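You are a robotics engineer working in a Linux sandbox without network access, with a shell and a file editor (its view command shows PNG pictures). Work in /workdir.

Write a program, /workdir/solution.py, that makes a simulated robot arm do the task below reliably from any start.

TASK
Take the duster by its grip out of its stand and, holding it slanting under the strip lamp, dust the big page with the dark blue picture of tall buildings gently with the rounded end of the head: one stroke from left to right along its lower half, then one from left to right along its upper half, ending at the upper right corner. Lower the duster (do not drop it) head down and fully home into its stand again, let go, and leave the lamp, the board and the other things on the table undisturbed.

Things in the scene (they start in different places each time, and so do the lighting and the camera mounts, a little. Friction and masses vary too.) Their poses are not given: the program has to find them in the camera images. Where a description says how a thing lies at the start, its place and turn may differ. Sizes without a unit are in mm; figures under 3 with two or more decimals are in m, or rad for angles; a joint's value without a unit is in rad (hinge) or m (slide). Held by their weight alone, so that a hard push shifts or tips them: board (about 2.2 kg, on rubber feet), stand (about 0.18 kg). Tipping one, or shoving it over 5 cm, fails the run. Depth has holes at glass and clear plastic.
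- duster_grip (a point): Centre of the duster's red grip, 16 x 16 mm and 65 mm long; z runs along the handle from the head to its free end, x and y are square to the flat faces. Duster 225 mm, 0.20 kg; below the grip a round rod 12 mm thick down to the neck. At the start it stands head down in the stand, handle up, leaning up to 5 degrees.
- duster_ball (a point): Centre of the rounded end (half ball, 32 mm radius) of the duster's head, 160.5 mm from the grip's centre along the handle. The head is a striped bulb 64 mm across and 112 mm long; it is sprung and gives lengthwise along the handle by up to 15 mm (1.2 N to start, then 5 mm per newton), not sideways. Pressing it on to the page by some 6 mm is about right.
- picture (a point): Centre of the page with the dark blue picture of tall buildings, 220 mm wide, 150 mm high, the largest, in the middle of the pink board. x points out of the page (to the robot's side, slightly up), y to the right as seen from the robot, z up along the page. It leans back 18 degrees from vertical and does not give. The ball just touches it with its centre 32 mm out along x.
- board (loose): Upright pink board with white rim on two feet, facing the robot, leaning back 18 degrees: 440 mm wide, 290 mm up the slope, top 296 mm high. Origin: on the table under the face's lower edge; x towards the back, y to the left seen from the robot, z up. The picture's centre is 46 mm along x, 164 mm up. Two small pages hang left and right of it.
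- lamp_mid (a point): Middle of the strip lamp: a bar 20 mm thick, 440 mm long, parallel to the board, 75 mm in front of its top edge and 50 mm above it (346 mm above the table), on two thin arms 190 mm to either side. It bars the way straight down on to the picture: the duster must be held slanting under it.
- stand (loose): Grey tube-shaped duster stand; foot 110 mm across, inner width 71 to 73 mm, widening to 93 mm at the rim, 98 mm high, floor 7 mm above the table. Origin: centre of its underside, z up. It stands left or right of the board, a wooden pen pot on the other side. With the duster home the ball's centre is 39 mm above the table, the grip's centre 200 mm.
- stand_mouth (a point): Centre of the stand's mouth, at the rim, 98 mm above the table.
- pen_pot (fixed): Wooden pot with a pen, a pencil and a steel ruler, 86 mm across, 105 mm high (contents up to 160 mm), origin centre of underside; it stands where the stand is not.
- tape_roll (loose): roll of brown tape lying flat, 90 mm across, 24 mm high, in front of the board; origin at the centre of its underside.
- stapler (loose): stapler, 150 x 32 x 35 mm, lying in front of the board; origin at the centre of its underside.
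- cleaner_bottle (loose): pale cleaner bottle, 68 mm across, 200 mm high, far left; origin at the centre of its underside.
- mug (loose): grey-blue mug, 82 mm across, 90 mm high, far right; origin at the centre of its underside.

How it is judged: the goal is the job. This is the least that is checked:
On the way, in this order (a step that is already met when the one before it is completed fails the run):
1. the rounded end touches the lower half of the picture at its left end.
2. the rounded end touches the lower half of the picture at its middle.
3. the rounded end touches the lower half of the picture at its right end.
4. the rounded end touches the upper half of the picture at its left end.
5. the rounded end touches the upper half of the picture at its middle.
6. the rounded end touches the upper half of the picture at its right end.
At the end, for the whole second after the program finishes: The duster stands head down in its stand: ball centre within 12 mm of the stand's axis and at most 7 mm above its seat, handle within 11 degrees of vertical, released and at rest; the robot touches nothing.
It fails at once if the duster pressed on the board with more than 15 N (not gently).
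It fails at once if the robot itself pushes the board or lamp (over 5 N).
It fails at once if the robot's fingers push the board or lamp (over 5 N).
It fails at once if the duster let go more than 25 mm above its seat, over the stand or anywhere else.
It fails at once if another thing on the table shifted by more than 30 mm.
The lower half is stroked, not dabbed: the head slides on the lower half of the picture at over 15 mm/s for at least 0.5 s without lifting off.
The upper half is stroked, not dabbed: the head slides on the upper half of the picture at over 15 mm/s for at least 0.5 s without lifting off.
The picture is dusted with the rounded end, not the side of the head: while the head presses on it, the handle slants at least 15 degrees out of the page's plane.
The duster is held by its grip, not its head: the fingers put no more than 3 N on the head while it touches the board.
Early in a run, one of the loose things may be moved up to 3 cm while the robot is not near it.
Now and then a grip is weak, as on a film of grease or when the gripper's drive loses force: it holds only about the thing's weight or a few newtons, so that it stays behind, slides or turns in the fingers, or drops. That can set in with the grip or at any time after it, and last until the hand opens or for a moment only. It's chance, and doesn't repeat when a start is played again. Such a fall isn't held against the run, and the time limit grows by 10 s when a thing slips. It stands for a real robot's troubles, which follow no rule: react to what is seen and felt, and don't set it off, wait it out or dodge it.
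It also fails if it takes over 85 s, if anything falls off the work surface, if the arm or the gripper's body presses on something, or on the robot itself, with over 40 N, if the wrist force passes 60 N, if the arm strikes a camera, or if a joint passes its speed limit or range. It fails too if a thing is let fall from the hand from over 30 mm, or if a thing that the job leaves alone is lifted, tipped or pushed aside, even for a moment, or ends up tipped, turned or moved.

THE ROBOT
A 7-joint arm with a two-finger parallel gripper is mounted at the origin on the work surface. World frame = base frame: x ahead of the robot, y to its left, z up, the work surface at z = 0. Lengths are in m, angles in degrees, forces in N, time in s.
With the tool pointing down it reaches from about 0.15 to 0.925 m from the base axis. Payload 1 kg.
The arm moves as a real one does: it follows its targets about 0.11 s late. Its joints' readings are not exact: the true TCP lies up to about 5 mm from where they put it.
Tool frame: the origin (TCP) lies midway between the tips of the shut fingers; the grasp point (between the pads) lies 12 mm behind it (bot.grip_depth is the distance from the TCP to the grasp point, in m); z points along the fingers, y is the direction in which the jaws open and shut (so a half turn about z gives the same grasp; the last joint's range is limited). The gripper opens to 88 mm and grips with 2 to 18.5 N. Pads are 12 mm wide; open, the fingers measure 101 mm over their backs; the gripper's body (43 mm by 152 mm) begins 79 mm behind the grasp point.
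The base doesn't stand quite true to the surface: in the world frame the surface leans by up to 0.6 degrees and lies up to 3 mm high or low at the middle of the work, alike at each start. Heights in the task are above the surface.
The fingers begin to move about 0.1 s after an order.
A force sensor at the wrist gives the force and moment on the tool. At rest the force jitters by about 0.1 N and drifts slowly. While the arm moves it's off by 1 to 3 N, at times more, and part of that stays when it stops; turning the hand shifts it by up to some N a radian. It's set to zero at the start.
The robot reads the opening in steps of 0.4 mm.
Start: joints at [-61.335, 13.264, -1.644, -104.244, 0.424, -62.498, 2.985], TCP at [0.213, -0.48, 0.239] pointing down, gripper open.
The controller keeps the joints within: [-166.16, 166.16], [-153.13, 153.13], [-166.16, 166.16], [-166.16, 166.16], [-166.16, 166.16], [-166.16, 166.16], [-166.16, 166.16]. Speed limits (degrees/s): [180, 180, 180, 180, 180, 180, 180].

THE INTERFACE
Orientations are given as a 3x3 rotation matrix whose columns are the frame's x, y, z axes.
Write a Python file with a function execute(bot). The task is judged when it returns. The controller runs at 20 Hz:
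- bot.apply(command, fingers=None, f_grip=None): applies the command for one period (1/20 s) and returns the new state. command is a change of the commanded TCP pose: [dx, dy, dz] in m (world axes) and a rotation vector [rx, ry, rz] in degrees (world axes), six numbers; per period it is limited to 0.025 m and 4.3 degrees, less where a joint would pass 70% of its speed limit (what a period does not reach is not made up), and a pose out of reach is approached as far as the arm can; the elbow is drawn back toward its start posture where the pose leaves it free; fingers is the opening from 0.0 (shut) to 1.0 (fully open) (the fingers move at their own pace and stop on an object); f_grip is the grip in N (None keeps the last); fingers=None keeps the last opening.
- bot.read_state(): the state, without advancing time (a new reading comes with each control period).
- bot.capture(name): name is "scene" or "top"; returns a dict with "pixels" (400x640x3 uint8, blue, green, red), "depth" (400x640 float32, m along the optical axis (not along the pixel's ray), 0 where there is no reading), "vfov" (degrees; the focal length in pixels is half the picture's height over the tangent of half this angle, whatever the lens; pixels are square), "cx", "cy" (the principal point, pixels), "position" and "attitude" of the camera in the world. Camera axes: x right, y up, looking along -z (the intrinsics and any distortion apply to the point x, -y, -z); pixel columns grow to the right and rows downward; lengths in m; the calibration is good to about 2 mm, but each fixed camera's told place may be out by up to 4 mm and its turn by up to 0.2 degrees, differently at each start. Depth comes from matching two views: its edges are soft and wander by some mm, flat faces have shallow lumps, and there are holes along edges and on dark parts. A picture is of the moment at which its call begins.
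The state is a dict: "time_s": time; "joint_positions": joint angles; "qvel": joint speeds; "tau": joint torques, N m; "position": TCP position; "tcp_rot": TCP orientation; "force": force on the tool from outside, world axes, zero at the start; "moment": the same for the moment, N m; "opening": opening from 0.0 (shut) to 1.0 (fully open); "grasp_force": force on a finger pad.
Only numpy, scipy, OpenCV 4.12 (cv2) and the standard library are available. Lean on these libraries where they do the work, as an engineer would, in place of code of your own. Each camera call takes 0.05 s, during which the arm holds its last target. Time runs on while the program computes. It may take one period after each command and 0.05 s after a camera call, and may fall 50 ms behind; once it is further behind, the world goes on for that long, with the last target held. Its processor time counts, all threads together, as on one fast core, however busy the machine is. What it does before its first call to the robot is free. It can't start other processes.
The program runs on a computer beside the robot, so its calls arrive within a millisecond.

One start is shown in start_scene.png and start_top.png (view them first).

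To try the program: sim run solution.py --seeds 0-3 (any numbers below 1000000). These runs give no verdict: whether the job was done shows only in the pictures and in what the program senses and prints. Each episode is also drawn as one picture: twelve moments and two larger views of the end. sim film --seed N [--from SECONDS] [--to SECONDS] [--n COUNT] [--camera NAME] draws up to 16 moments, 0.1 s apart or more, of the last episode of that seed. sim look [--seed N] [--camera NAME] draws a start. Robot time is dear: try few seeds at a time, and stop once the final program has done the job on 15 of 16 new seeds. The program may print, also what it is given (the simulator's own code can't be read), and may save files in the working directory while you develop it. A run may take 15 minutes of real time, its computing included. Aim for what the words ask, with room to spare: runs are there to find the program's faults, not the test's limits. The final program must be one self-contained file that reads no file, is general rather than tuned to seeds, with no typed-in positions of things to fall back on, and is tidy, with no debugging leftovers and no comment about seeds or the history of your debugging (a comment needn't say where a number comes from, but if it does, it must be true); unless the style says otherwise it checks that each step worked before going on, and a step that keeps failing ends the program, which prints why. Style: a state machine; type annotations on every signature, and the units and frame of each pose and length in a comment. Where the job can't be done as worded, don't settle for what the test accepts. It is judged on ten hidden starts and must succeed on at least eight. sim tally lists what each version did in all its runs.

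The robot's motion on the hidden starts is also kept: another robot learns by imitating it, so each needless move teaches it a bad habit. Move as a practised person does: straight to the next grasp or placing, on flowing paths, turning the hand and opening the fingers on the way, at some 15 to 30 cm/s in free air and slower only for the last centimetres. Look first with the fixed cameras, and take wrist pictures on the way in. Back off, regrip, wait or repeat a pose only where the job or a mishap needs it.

View /workdir/start_scene.png

View /workdir/start_top.png

```bash
cd /workdir; ls -la; sim --help; sim run --help; sim film --help; sim look --help; python3 -V; nproc; python3 -c "import matplotlib"
```

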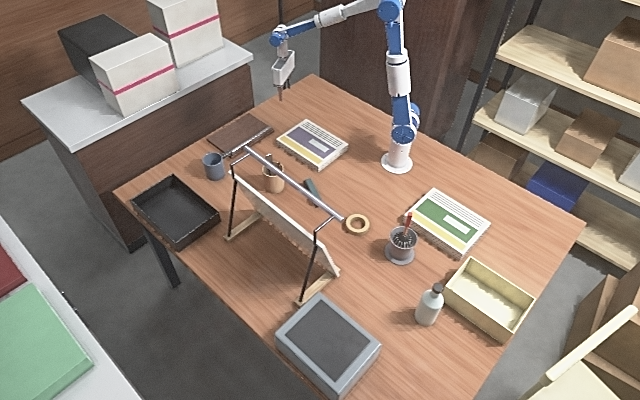

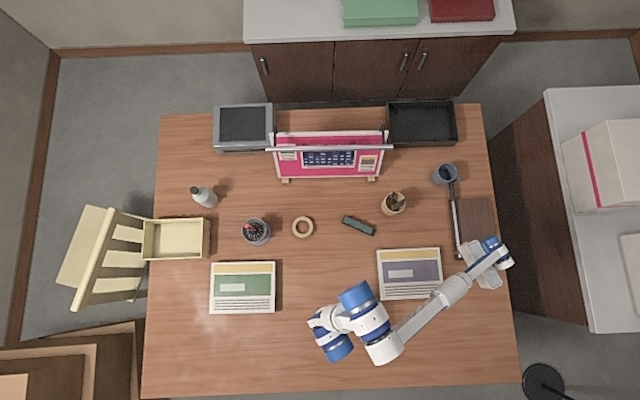

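```text
total 792
drwxr-xr-x  3 agent agent   4096 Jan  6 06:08 .
drwxr-xr-x 23 root  root    4096 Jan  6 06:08 ..
drwxr-xr-x  2 agent agent   4096 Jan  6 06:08 pics
-rw-r--r--  1 agent agent 422115 Jan  1  1970 start_scene.png
-rw-r--r--  1 agent agent 370450 Jan  1  1970 start_top.png
usage: sim [-h] {run,look,film,tally} ...

positional arguments:
  {run,look,film,tally}

options:
  -h, --help            show this help message and exit
usage: sim run [-h] [--seeds SEEDS] [--film] program

positional arguments:
  program

options:
  -h, --help     show this help message and exit
  --seeds SEEDS
  --film
usage: sim film [-h] [--seed SEED] [--from START] [--to STOP] [--n N]
                [--camera CAMERA]

options:
  -h, --help       show this help message and exit
  --seed SEED
  --from START
  --to STOP
  --n N
  --camera CAMERA
usage: sim look [-h] [--seed SEED] [--camera CAMERA]

options:
  -h, --help       show this help message and exit
  --seed SEED
  --camera CAMERA
Python 3.13.15
4
Traceback (most recent call last):
  File "<string>", line 1, in <module>
    import matplotlib
ModuleNotFoundError: No module named 'matplotlib'
```

```bash
cd /workdir; mkdir -p data; cat > probe.py <<'E'
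import pickle, numpy as np, time, os
def execute(bot):
    s=bot.read_state()
    caps={n:[bot.capture(n) for _ in range(3)] for n in ("scene","top")}
    k=len(os.listdir('data'))
    pickle.dump((s,caps),open(f'data/p{k}_{os.getpid()}.pkl','wb'))
    print(k,os.getpid(),s, [a for a in dir(bot) if a[0]!='_'], bot.grip_depth)
    for n in caps: print({k:v for k,v in caps[n][0].items() if k not in('pixels','depth')})
E
time sim run probe.py --seeds 0-5; ls data pics
```

```text
seed 0: ran (1.6 s)
  peaks (forces smoothed over 0.04 s; joint_speed as a share of its limit): {'wrist_N': 0.01, 'joint_speed': 0.0}
  printed:
    1 874 {'time_s': 0.0, 'joint_positions': array([ -61.33545967,   13.30192924,   -1.64057017, -104.29633966,
              0.43484231,  -62.50369654,    2.98535066]), 'qvel': array([-0.10106786, -0.04742487, -0.11371941,  0.00468648,  0.06121973,
            0.13427441, -0.00164288]), 'tau': array([  0.01657152, -10.88676194,  -0.32885265,   5.82718099,
            -0.21953061,   0.0218059 ,   0.01740102]), 'position': array([ 0.21240346, -0.4796012 ,  0.23778097]), 'tcp_rot': array([[ 4.04841134e-01, -9.14386819e-01, -6.33594518e-04],
           [-9.14385492e-01, -4.04841626e-01,  1.55839463e-03],
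           [-1.68148094e-03, -5.15526126e-05, -9.99998585e-01]]), 'force': array([0., 0., 0.]), 'moment': array([-0.00255689, -0.00165389, -0.00384596]), 'grasp_force': 0.0, 'opening': 1.0011121198365864} ['PlanningError', 'apply', 'capture', 'grip_depth', 'read_state'] 0.0115
    {'vfov': 49.42187489804341, 'cx': 318.8773289534395, 'cy': 193.36948649217607, 'position': array([1.2626612 , 0.64579991, 1.36049282]), 'attitude': array([[-0.64649079, -0.57315798,  0.50352714],
           [ 0.76281946, -0.49643172,  0.41432117],
           [ 0.01249536,  0.65195512,  0.75815459]])}
    {'vfov': 60.81851380069165, 'cx': 323.0763724942707, 'cy': 194.1220797901128, 'position': array([ 0.2291521 , -0.00460453,  1.44228844]), 'attitude': array([[-2.10476293e-02,  9.75075693e-01, -2.20871888e-01],
           [-9.99766823e-01, -2.15938790e-02, -5.86090076e-05],
           [-4.82662904e-03,  2.20819152e-01,  9.75302828e-01]])}
seed 1: ran (1.6 s)
  peaks (forces smoothed over 0.04 s; joint_speed as a share of its limit): {'wrist_N': 0.01, 'joint_speed': 0.0}
  printed:
    2 867 {'time_s': 0.0, 'joint_positions': array([ -61.33531111,   13.30206538,   -1.64077735, -104.29648753,
              0.43488428,  -62.5033036 ,    2.98505703]), 'qvel': array([-0.08439577, -0.00508372,  0.10380043,  0.10331777,  0.07553117,
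            0.04773323,  0.03102079]), 'tau': array([  0.01911198, -10.86785849,  -0.31976507,   5.84968343,
            -0.20269166,   0.02906615,   0.01710505]), 'position': array([ 0.21240338, -0.47960173,  0.23777875]), 'tcp_rot': array([[ 4.04844648e-01, -9.14385264e-01, -6.32958396e-04],
           [-9.14383940e-01, -4.04845139e-01,  1.55655499e-03],
           [-1.67954107e-03, -5.13959631e-05, -9.99998588e-01]]), 'force': array([0., 0., 0.]), 'moment': array([ 0.00379523, -0.00868332,  0.00256905]), 'grasp_force': 0.0, 'opening': 1.0011121198365864} ['PlanningError', 'apply', 'capture', 'grip_depth', 'read_state'] 0.0115
    {'vfov': 49.42187489804341, 'cx': 318.8773289534395, 'cy': 193.36948649217607, 'position': array([1.26436185, 0.62390357, 1.32396125]), 'attitude': array([[-0.62726167, -0.58388452,  0.51538497],
           [ 0.77872403, -0.47996711,  0.40400552],
           [ 0.01147527,  0.65475983,  0.75574988]])}
    {'vfov': 60.81851380069165, 'cx': 323.0763724942707, 'cy': 194.1220797901128, 'position': array([0.2142612 , 0.00514982, 1.46505636]), 'attitude': array([[-0.03684965,  0.97310296, -0.22740433],
           [-0.99925776, -0.03843693, -0.00255401],
           [-0.01122604,  0.22714143,  0.97379708]])}
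seed 2: ran (1.6 s)
  peaks (forces smoothed over 0.04 s; joint_speed as a share of its limit): {'wrist_N': 0.01, 'joint_speed': 0.0}
  printed:
    0 870 {'time_s': 0.0, 'joint_positions': array([ -61.33511116,   13.30207047,   -1.6406818 , -104.29635351,
              0.43472265,  -62.50318441,    2.98515604]), 'qvel': array([ 0.08401518,  0.0404055 ,  0.04902796, -0.0784315 ,  0.06145681,
           -0.01044071, -0.00422197]), 'tau': array([ 1.62304970e-02, -1.08852097e+01, -3.48017768e-01,  5.82697480e+00,
           -2.14351806e-01,  2.30888549e-02, -3.04604630e-03]), 'position': array([ 0.21240606, -0.47960267,  0.2377797 ]), 'tcp_rot': array([[ 4.04848951e-01, -9.14383358e-01, -6.32900029e-04],
           [-9.14382043e-01, -4.04849443e-01,  1.55174446e-03],
           [-1.67511854e-03, -4.95096965e-05, -9.99998596e-01]]), 'force': array([0., 0., 0.]), 'moment': array([ 0.00095582,  0.00498656, -0.00271587]), 'grasp_force': 0.0, 'opening': 1.0011121198365864} ['PlanningError', 'apply', 'capture', 'grip_depth', 'read_state'] 0.0115
    {'vfov': 49.42187489804341, 'cx': 318.8773289534395, 'cy': 193.36948649217607, 'position': array([1.28253371, 0.65037963, 1.34813358]), 'attitude': array([[-0.63647239, -0.58416004,  0.50364664],
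           [ 0.77122607, -0.4729909 ,  0.42601639],
           [-0.01064147,  0.65957309,  0.7515651 ]])}
    {'vfov': 60.81851380069165, 'cx': 323.0763724942707, 'cy': 194.1220797901128, 'position': array([0.22395645, 0.02305304, 1.46812074]), 'attitude': array([[-8.48860813e-02,  9.71123071e-01, -2.22967114e-01],
           [-9.96390165e-01, -8.25096782e-02,  1.99697809e-02],
           [ 9.96170129e-04,  2.23857396e-01,  9.74621400e-01]])}
seed 3: ran (1.6 s)
  peaks (forces smoothed over 0.04 s; joint_speed as a share of its limit): {'wrist_N': 0.01, 'joint_speed': 0.0}
  printed:
    3 868 {'time_s': 0.0, 'joint_positions': array([ -61.33525524,   13.30204374,   -1.64083018, -104.29637039,
              0.43508422,  -62.50338187,    2.98520288]), 'qvel': array([ 0.02450274,  0.06290702, -0.0417965 , -0.05188603,  0.00622049,
           -0.10817871, -0.01908994]), 'tau': array([  0.03542242, -10.87713729,  -0.33814849,   5.80971117,
            -0.21484326,   0.03406089,   0.02105028]), 'position': array([ 0.21240444, -0.47960177,  0.23777969]), 'tcp_rot': array([[ 4.04840931e-01, -9.14386911e-01, -6.29889274e-04],
           [-9.14385588e-01, -4.04841417e-01,  1.55691882e-03],
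           [-1.67863146e-03, -5.43427903e-05, -9.99998590e-01]]), 'force': array([0., 0., 0.]), 'moment': array([-0.00252589, -0.00351145, -0.00536962]), 'grasp_force': 0.0, 'opening': 1.0011121198365864} ['PlanningError', 'apply', 'capture', 'grip_depth', 'read_state'] 0.0115
    {'vfov': 49.42187489804341, 'cx': 318.8773289534395, 'cy': 193.36948649217607, 'position': array([1.28111371, 0.63448411, 1.3492283 ]), 'attitude': array([[-6.37757491e-01, -5.81230994e-01,  5.05406681e-01],
           [ 7.70236942e-01, -4.81822132e-01,  4.17830691e-01],
           [ 6.59976317e-04,  6.55757550e-01,  7.54971258e-01]])}
    {'vfov': 60.81851380069165, 'cx': 323.0763724942707, 'cy': 194.1220797901128, 'position': array([0.23722679, 0.00612675, 1.46932315]), 'attitude': array([[ 0.08273254,  0.9769804 , -0.19663323],
           [-0.99656508,  0.08182927, -0.01272811],
           [ 0.00365524,  0.19701084,  0.9803945 ]])}
seed 4: ran (1.6 s)
  peaks (forces smoothed over 0.04 s; joint_speed as a share of its limit): {'wrist_N': 0.01, 'joint_speed': 0.0}
  printed:
    4 1891 {'time_s': 0.0, 'joint_positions': array([ -61.3352761 ,   13.30207164,   -1.64072375, -104.29625127,
              0.43491527,  -62.503392  ,    2.98488051]), 'qvel': array([-0.02002025, -0.05083606, -0.07163865,  0.0315753 ,  0.04994738,
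           -0.06164637, -0.01938555]), 'tau': array([ 2.30143278e-02, -1.09005084e+01, -3.45056419e-01,  5.83044147e+00,
           -2.23442675e-01,  4.79748606e-02, -7.62540439e-03]), 'position': array([ 0.212405  , -0.47960282,  0.23778033]), 'tcp_rot': array([[ 4.04848655e-01, -9.14383491e-01, -6.31217307e-04],
           [-9.14382171e-01, -4.04849144e-01,  1.55467454e-03],
           [-1.67711652e-03, -5.22340444e-05, -9.99998592e-01]]), 'force': array([0., 0., 0.]), 'moment': array([ 0.00997362, -0.00716347,  0.01071052]), 'grasp_force': 0.0, 'opening': 1.0011121198365864} ['PlanningError', 'apply', 'capture', 'grip_depth', 'read_state'] 0.0115
    {'vfov': 49.42187489804341, 'cx': 318.8773289534395, 'cy': 193.36948649217607, 'position': array([1.2788861 , 0.66017885, 1.34724184]), 'attitude': array([[-0.62491595, -0.58217586,  0.52014548],
           [ 0.78069164, -0.46668098,  0.4156073 ],
           [ 0.00078547,  0.66579286,  0.74613621]])}
    {'vfov': 60.81851380069165, 'cx': 323.0763724942707, 'cy': 194.1220797901128, 'position': array([ 0.21493359, -0.00767452,  1.46927956]), 'attitude': array([[ 0.07675887,  0.97067747, -0.22780106],
           [-0.99704898,  0.07499954, -0.01638266],
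           [ 0.0011827 ,  0.22838633,  0.97356987]])}
seed 5: ran (1.6 s)
  peaks (forces smoothed over 0.04 s; joint_speed as a share of its limit): {'wrist_N': 0.01, 'joint_speed': 0.0}
  printed:
    5 1894 {'time_s': 0.0, 'joint_positions': array([ -61.33524405,   13.30191412,   -1.64076238, -104.29659694,
              0.43494349,  -62.50357866,    2.98483551]), 'qvel': array([-0.04297737, -0.10127014,  0.01537292,  0.00290917,  0.05647532,
           -0.18260296, -0.08548793]), 'tau': array([  0.03089891, -10.90509969,  -0.32773111,   5.80101003,
            -0.22685385,   0.01839421,   0.02511523]), 'position': array([ 0.21240322, -0.47959922,  0.23777932]), 'tcp_rot': array([[ 4.04849036e-01, -9.14383320e-01, -6.33862195e-04],
           [-9.14381990e-01, -4.04849528e-01,  1.56066363e-03],
           [-1.68366360e-03, -5.22409888e-05, -9.99998581e-01]]), 'force': array([0., 0., 0.]), 'moment': array([-0.00084288,  0.00225614,  0.00361661]), 'grasp_force': 0.0, 'opening': 1.0011121198365864} ['PlanningError', 'apply', 'capture', 'grip_depth', 'read_state'] 0.0115
    {'vfov': 49.42187489804341, 'cx': 318.8773289534395, 'cy': 193.36948649217607, 'position': array([1.26795537, 0.63236792, 1.34712787]), 'attitude': array([[-0.66204418, -0.55669852,  0.50178109],
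           [ 0.74914251, -0.51118448,  0.42127891],
           [ 0.02197736,  0.6548108 ,  0.75547324]])}
    {'vfov': 60.81851380069165, 'cx': 323.0763724942707, 'cy': 194.1220797901128, 'position': array([0.22312202, 0.01766978, 1.456384  ]), 'attitude': array([[-0.09051754,  0.97193923, -0.21711909],
           [-0.99588035, -0.08951567,  0.01446603],
           [-0.00537546,  0.21753407,  0.97603793]])}
6 run
data:
p0_870.pkl
p1_874.pkl
p2_867.pkl
p3_868.pkl
p4_1891.pkl
p5_1894.pkl

pics:

real	0m7.415s
user	0m0.025s
sys	0m0.004s
```

```bash
cd /workdir; cd data; mv p1_874.pkl s0.pkl; mv p2_867.pkl s1.pkl; mv p0_870.pkl s2.pkl; mv p3_868.pkl s3.pkl; mv p4_1891.pkl s4.pkl; mv p5_1894.pkl s5.pkl; cd ..
cat > dv.py <<'E'
import pickle, numpy as np, cv2
def load(k): return pickle.load(open(f'data/s{k}.pkl','rb'))
def cloud(c,d=None):
    d=c['depth'] if d is None else d
    f=200/np.tan(np.radians(c['vfov'])/2)
    v,u=np.mgrid[:400,:640]
    p=np.stack([(u-c['cx'])/f*d,-(v-c['cy'])/f*d,-d],-1)
    return p@c['attitude'].T+c['position']
def proj(c,P):
    f=200/np.tan(np.radians(c['vfov'])/2)
    q=(np.asarray(P)-c['position'])@c['attitude']
    return np.stack([c['cx']+f*q[...,0]/-q[...,2],c['cy']-f*q[...,1]/-q[...,2]],-1)
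E
python3 -c "
from dv import *
for n,(a,b,c,d) in dict(top=(90,290,170,490),scene=(120,320,170,490)).items():
  im=[cv2.resize(load(k)[1][n][0]['pixels'][a:b,c:d],None,fx=2.5,fy=2.5,interpolation=cv2.INTER_CUBIC) for k in range(6)]
  cv2.imwrite(n+'.png',np.vstack([np.hstack(im[i:i+2]) for i in (0,2,4)]))
c=load(0)[1]
r=[]
for n,(a,b,cc,d) in dict(top=(110,270,220,430),scene=(130,290,220,430)).items():
  z=cloud(c[n][0])[...,2]; h=cv2.applyColorMap(np.clip((z+.02)/.38*255,0,255).astype('u1'),cv2.COLORMAP_TURBO); h[c[n][0]['depth']==0]=0
  r.append(cv2.resize(np.hstack([c[n][0]['pixels'][a:b,cc:d],h[a:b,cc:d]]),None,fx=4,fy=4,interpolation=0))
cv2.imwrite('d.png',np.vstack(r))
"
```

View /workdir/top.png

View /workdir/scene.png

View /workdir/d.png

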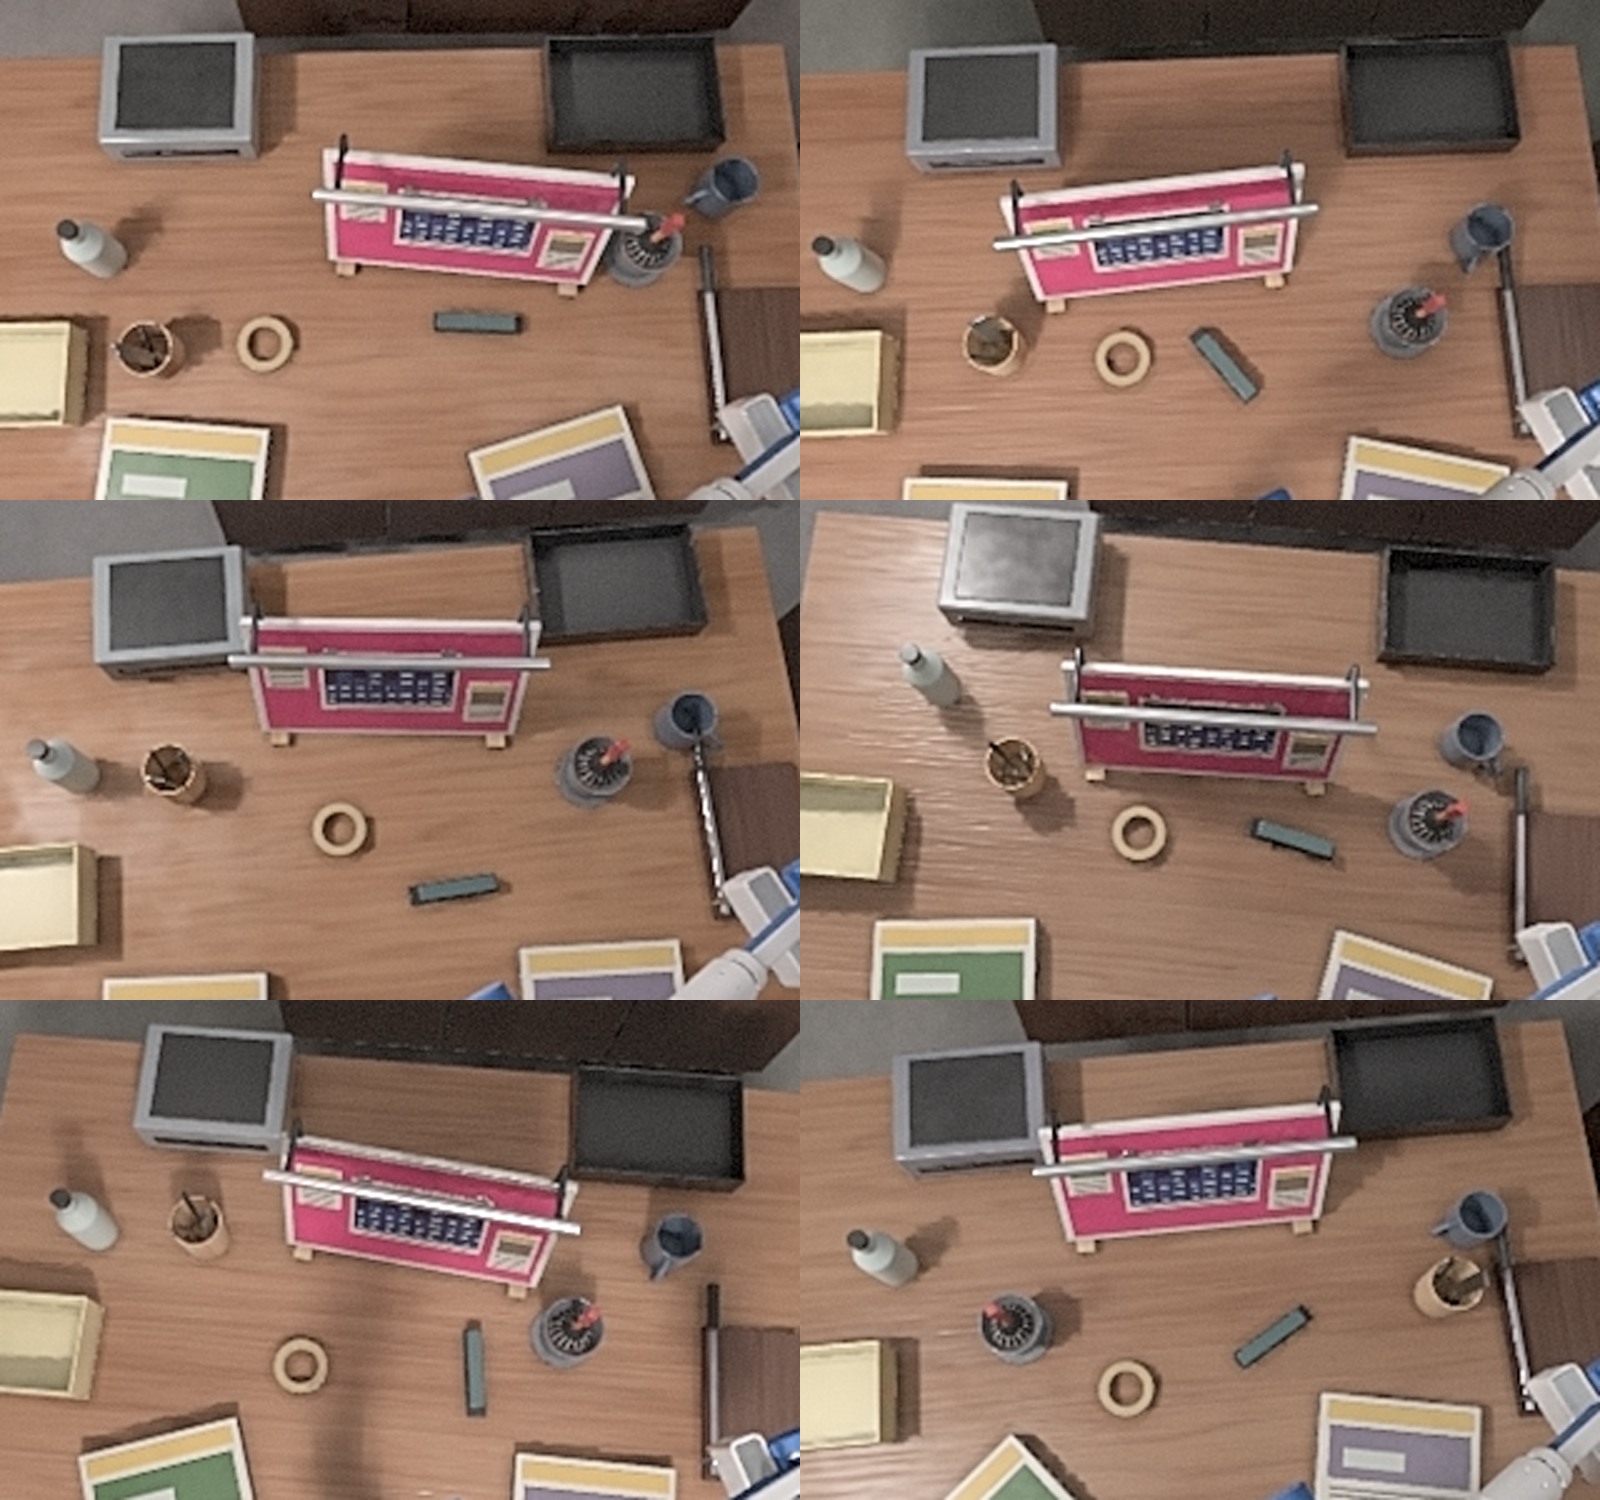

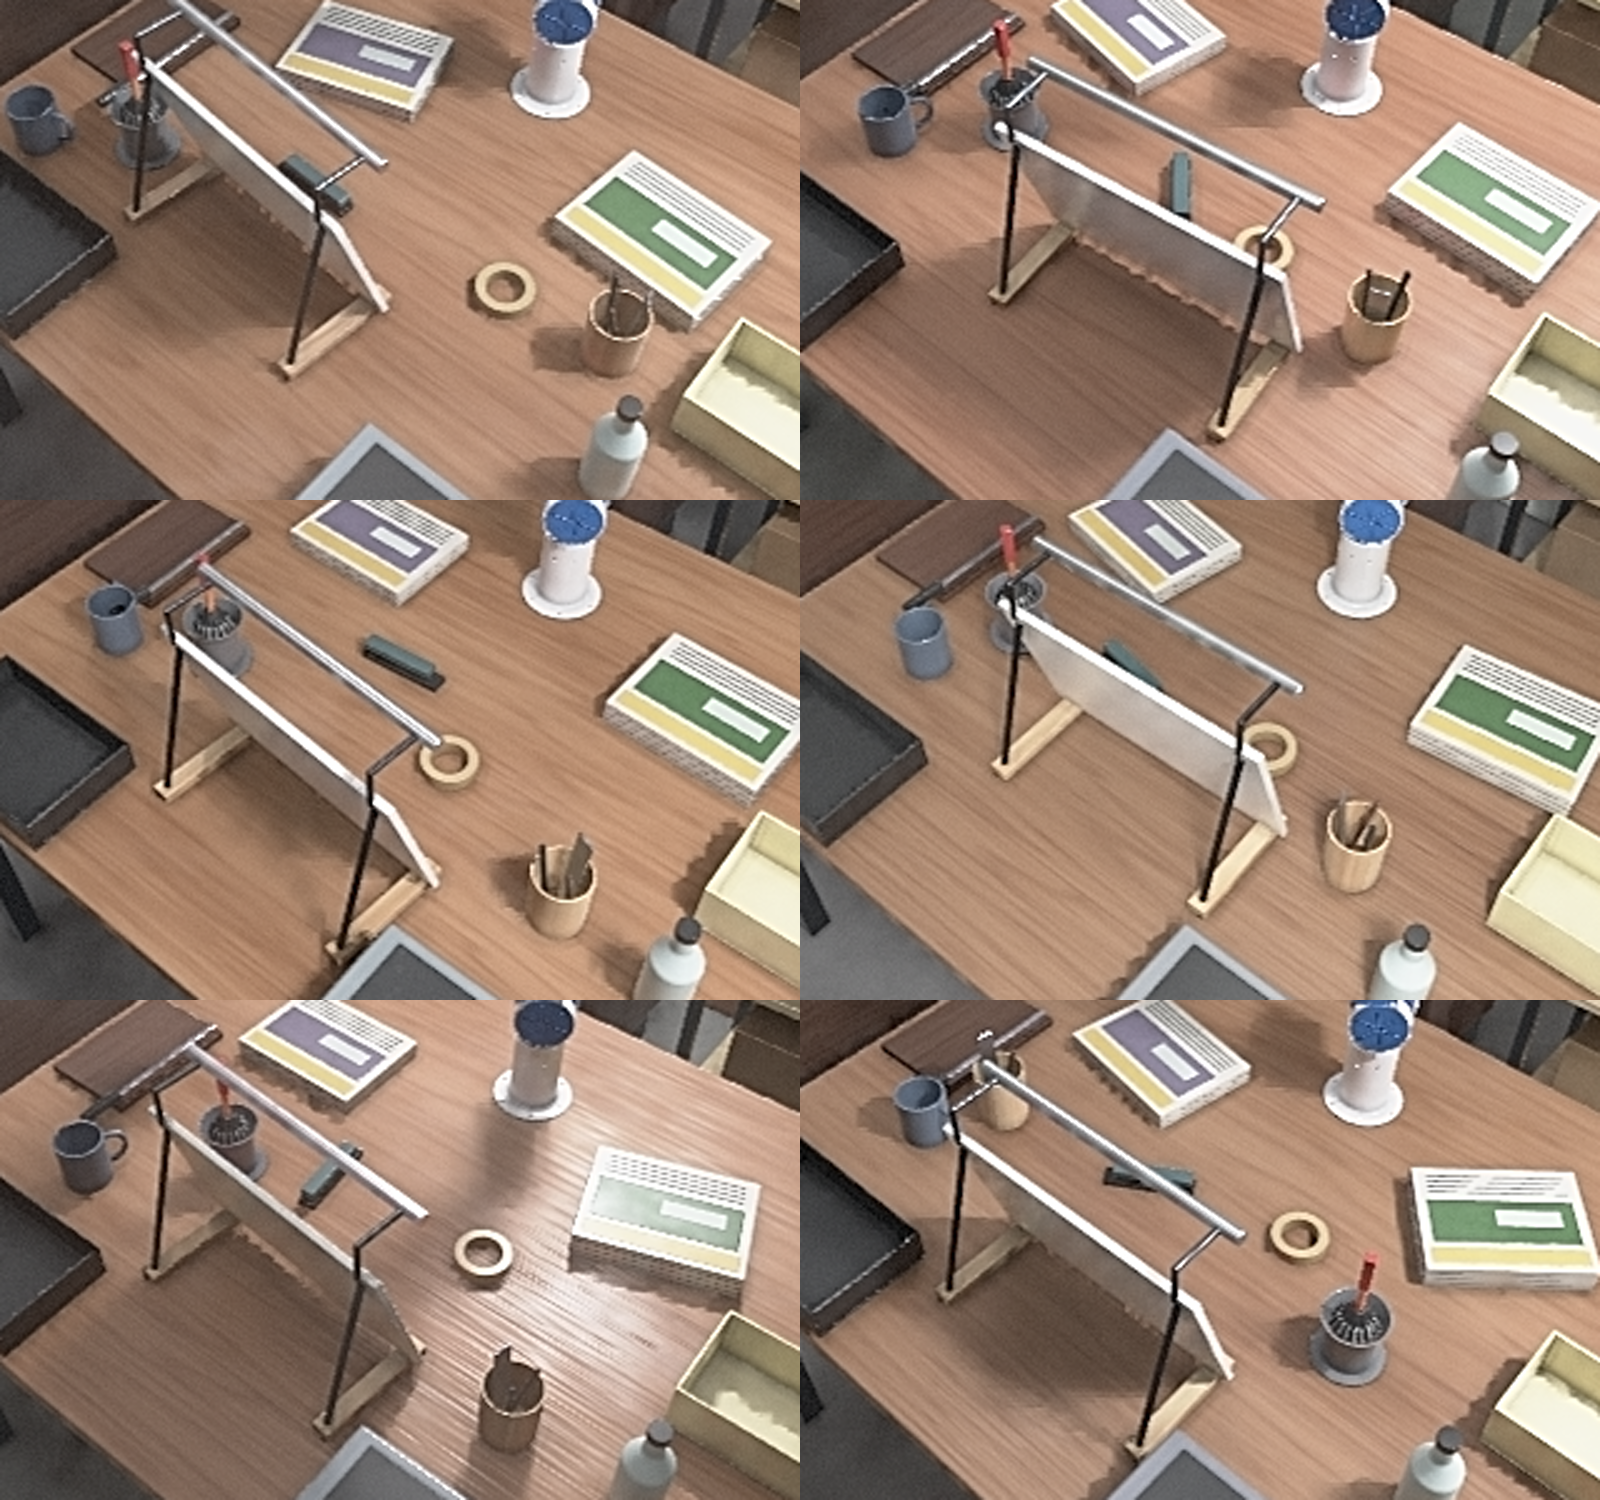

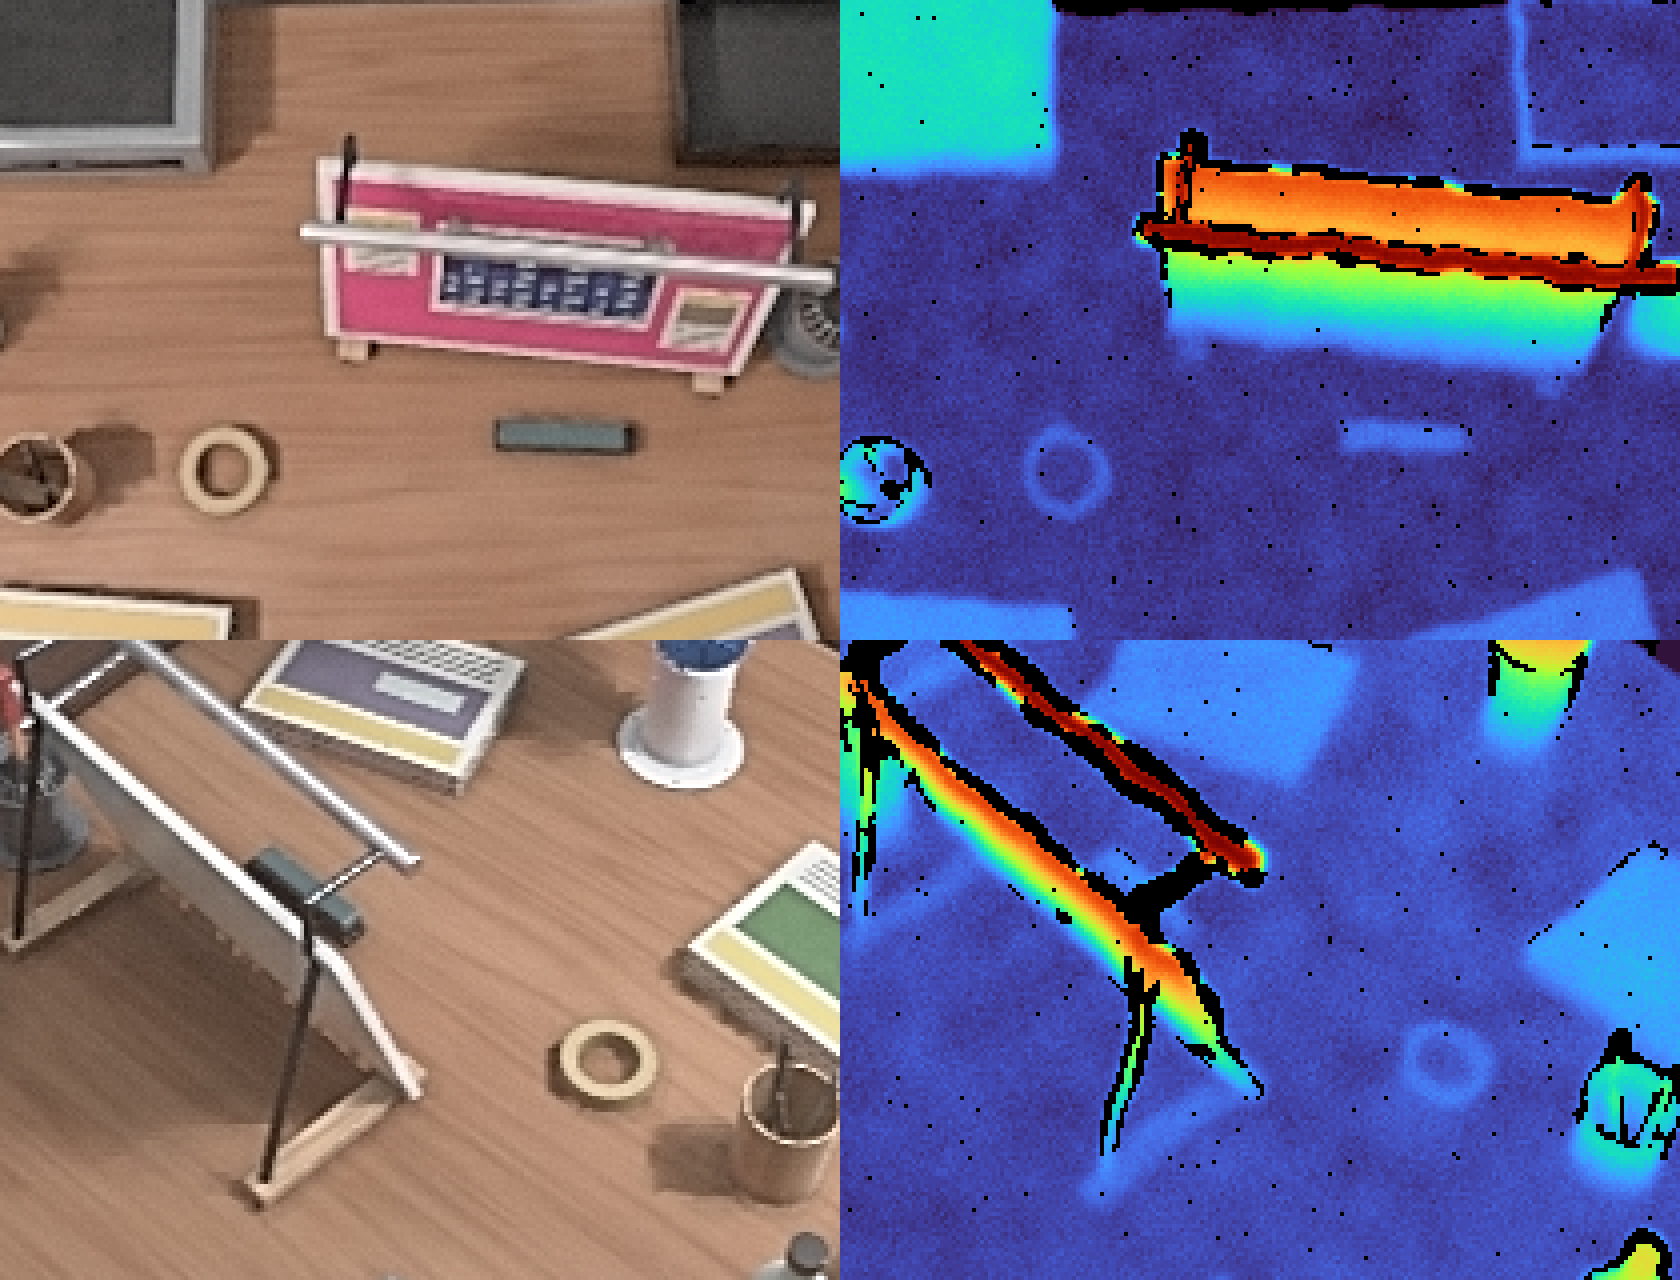

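```bash
cd /workdir; sim look --seed 0 --camera xx; sim look --seed 0; ls pics; cat > t.py <<'E'
from dv import *
np.set_printoptions(precision=4,suppress=True,linewidth=150)
rows=[]
for k in range(6):
  s,C=load(k); r=[]
  for n in C:
    c=C[n][0]; P=cloud(c); ok=(c['depth']>0)&(abs(P[...,2])<.025)&(P[...,0]>0)&(P[...,0]<.8)&(abs(P[...,1])<.55)
    Q=P[ok]; w=np.ones(len(Q),bool)
    for i in range(6):
      A=np.c_[Q[:,0]-.45,Q[:,1],np.ones(len(Q))]; co=np.linalg.lstsq(A[w],Q[w,2],rcond=None)[0]; e=Q[:,2]-A@co; w=abs(e)<2.5*e[w].std()
    d2=C[n][1]['depth']; m=ok&(d2>0)
    print(k,n,co,e[w].std(),(d2-c['depth'])[m].std()/1.41, (C[n][1]['pixels'].astype(float)-c['pixels']).std()/1.41)
    im=np.mean([x['pixels'] for x in C[n]],0)
    b,g,rr=im.transpose(2,0,1)
    red=(rr>1.9*g)&(b<1.15*g)&(rr>70)&(P[...,2]>-0.1)&(P[...,0]>.2)&(P[...,0]<.8)&(abs(P[...,1])<.55)&(P[...,2]>.13)&(c['depth']>0)
    nn,l,st,ce=cv2.connectedComponentsWithStats(red.astype('u1'))
    if nn<2: r.append(np.zeros((480,240,3),'u1')); continue
    j=1+st[1:,4].argmax(); u,v=ce[j].round().astype(int); print(np.median(P[l==j],0),st[j])
    z=P[...,2]; h=cv2.applyColorMap(np.clip((z+.02)/.28*255,0,255).astype('u1'),cv2.COLORMAP_TURBO); h[c['depth']==0]=0
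    dv=15 if n=='scene' else 5
    r.append(cv2.resize(np.vstack([x[v-30+dv:v+30+dv,u-30:u+30] for x in (im.astype('u1'),h)]),None,fx=4,fy=4,interpolation=0))
  rows.append(np.hstack(r))
cv2.imwrite('d.png',np.vstack([np.hstack(rows[:3]),np.hstack(rows[3:])]))
E
python3 t.py
```

View /workdir/d.png

```text
picture: /workdir/pics/look_2.png
look_2.png
0 scene [-0.0087  0.0042  0.011 ] 0.004451173577468771 0.004743086 2.3372169454927003
[ 0.544  -0.455   0.2068] [219 140   2   3   5]
0 top [-0.0053  0.003  -0.0005] 0.0037414379006757044 0.0037026983 2.554577899317859
[ 0.555  -0.4382  0.2013] [437 179   4   3   7]
1 scene [-0.0056  0.0043 -0.005 ] 0.004200213971146583 0.0048749875 2.3080180793698486
[ 0.4291 -0.3812  0.1882] [248 131   3  11  24]
1 top [-0.0069  0.0059 -0.0031] 0.003861353335810942 0.0038856885 2.3886279570292874
[0.5716 0.214  0.2495] [267 177   1   1   1]
2 scene [-0.0043  0.0058  0.0011] 0.004538064810686389 0.004918522 2.303860171587119
[ 0.4978 -0.3627  0.2156] [249 144   1   1   1]
2 top [-0.0032  0.0021  0.0055] 0.003876688494187252 0.0035852466 2.4811781444571333
[ 0.6238 -0.2227  0.1645] [375 164   2   3   3]
3 scene [-0.0064 -0.0002 -0.0034] 0.0044311189921402705 0.0050726775 2.2220884407620423
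[ 0.445  -0.401   0.2038] [252 133   1   3   3]
3 top [-0.0051 -0.0001  0.0039] 0.003909235677403943 0.0038087761 2.5146522835128904
[0.5423 0.1034 0.142 ] [302 182   3   4   7]
4 scene [-0.0059  0.0031  0.0058] 0.004591382631993355 0.004844573 2.4123398799131732
[ 0.4509 -0.3014  0.1734] [259 155   2   2   4]
4 top [-0.0074  0.0019  0.0013] 0.003911889572473615 0.0037800623 2.418173974957418
[ 0.5817 -0.2024  0.1821] [378 182   4   1   4]
5 scene [-0.0078  0.0011  0.0046] 0.004475977656830938 0.0048843487 2.4230246318668467
[0.449  0.2785 0.1908] [394 225   4  11  21]
5 top [-0.0058  0.0034 -0.0014] 0.0037959857212264796 0.0036416685 2.5678608408614045
refused: cameras: scene, top
```

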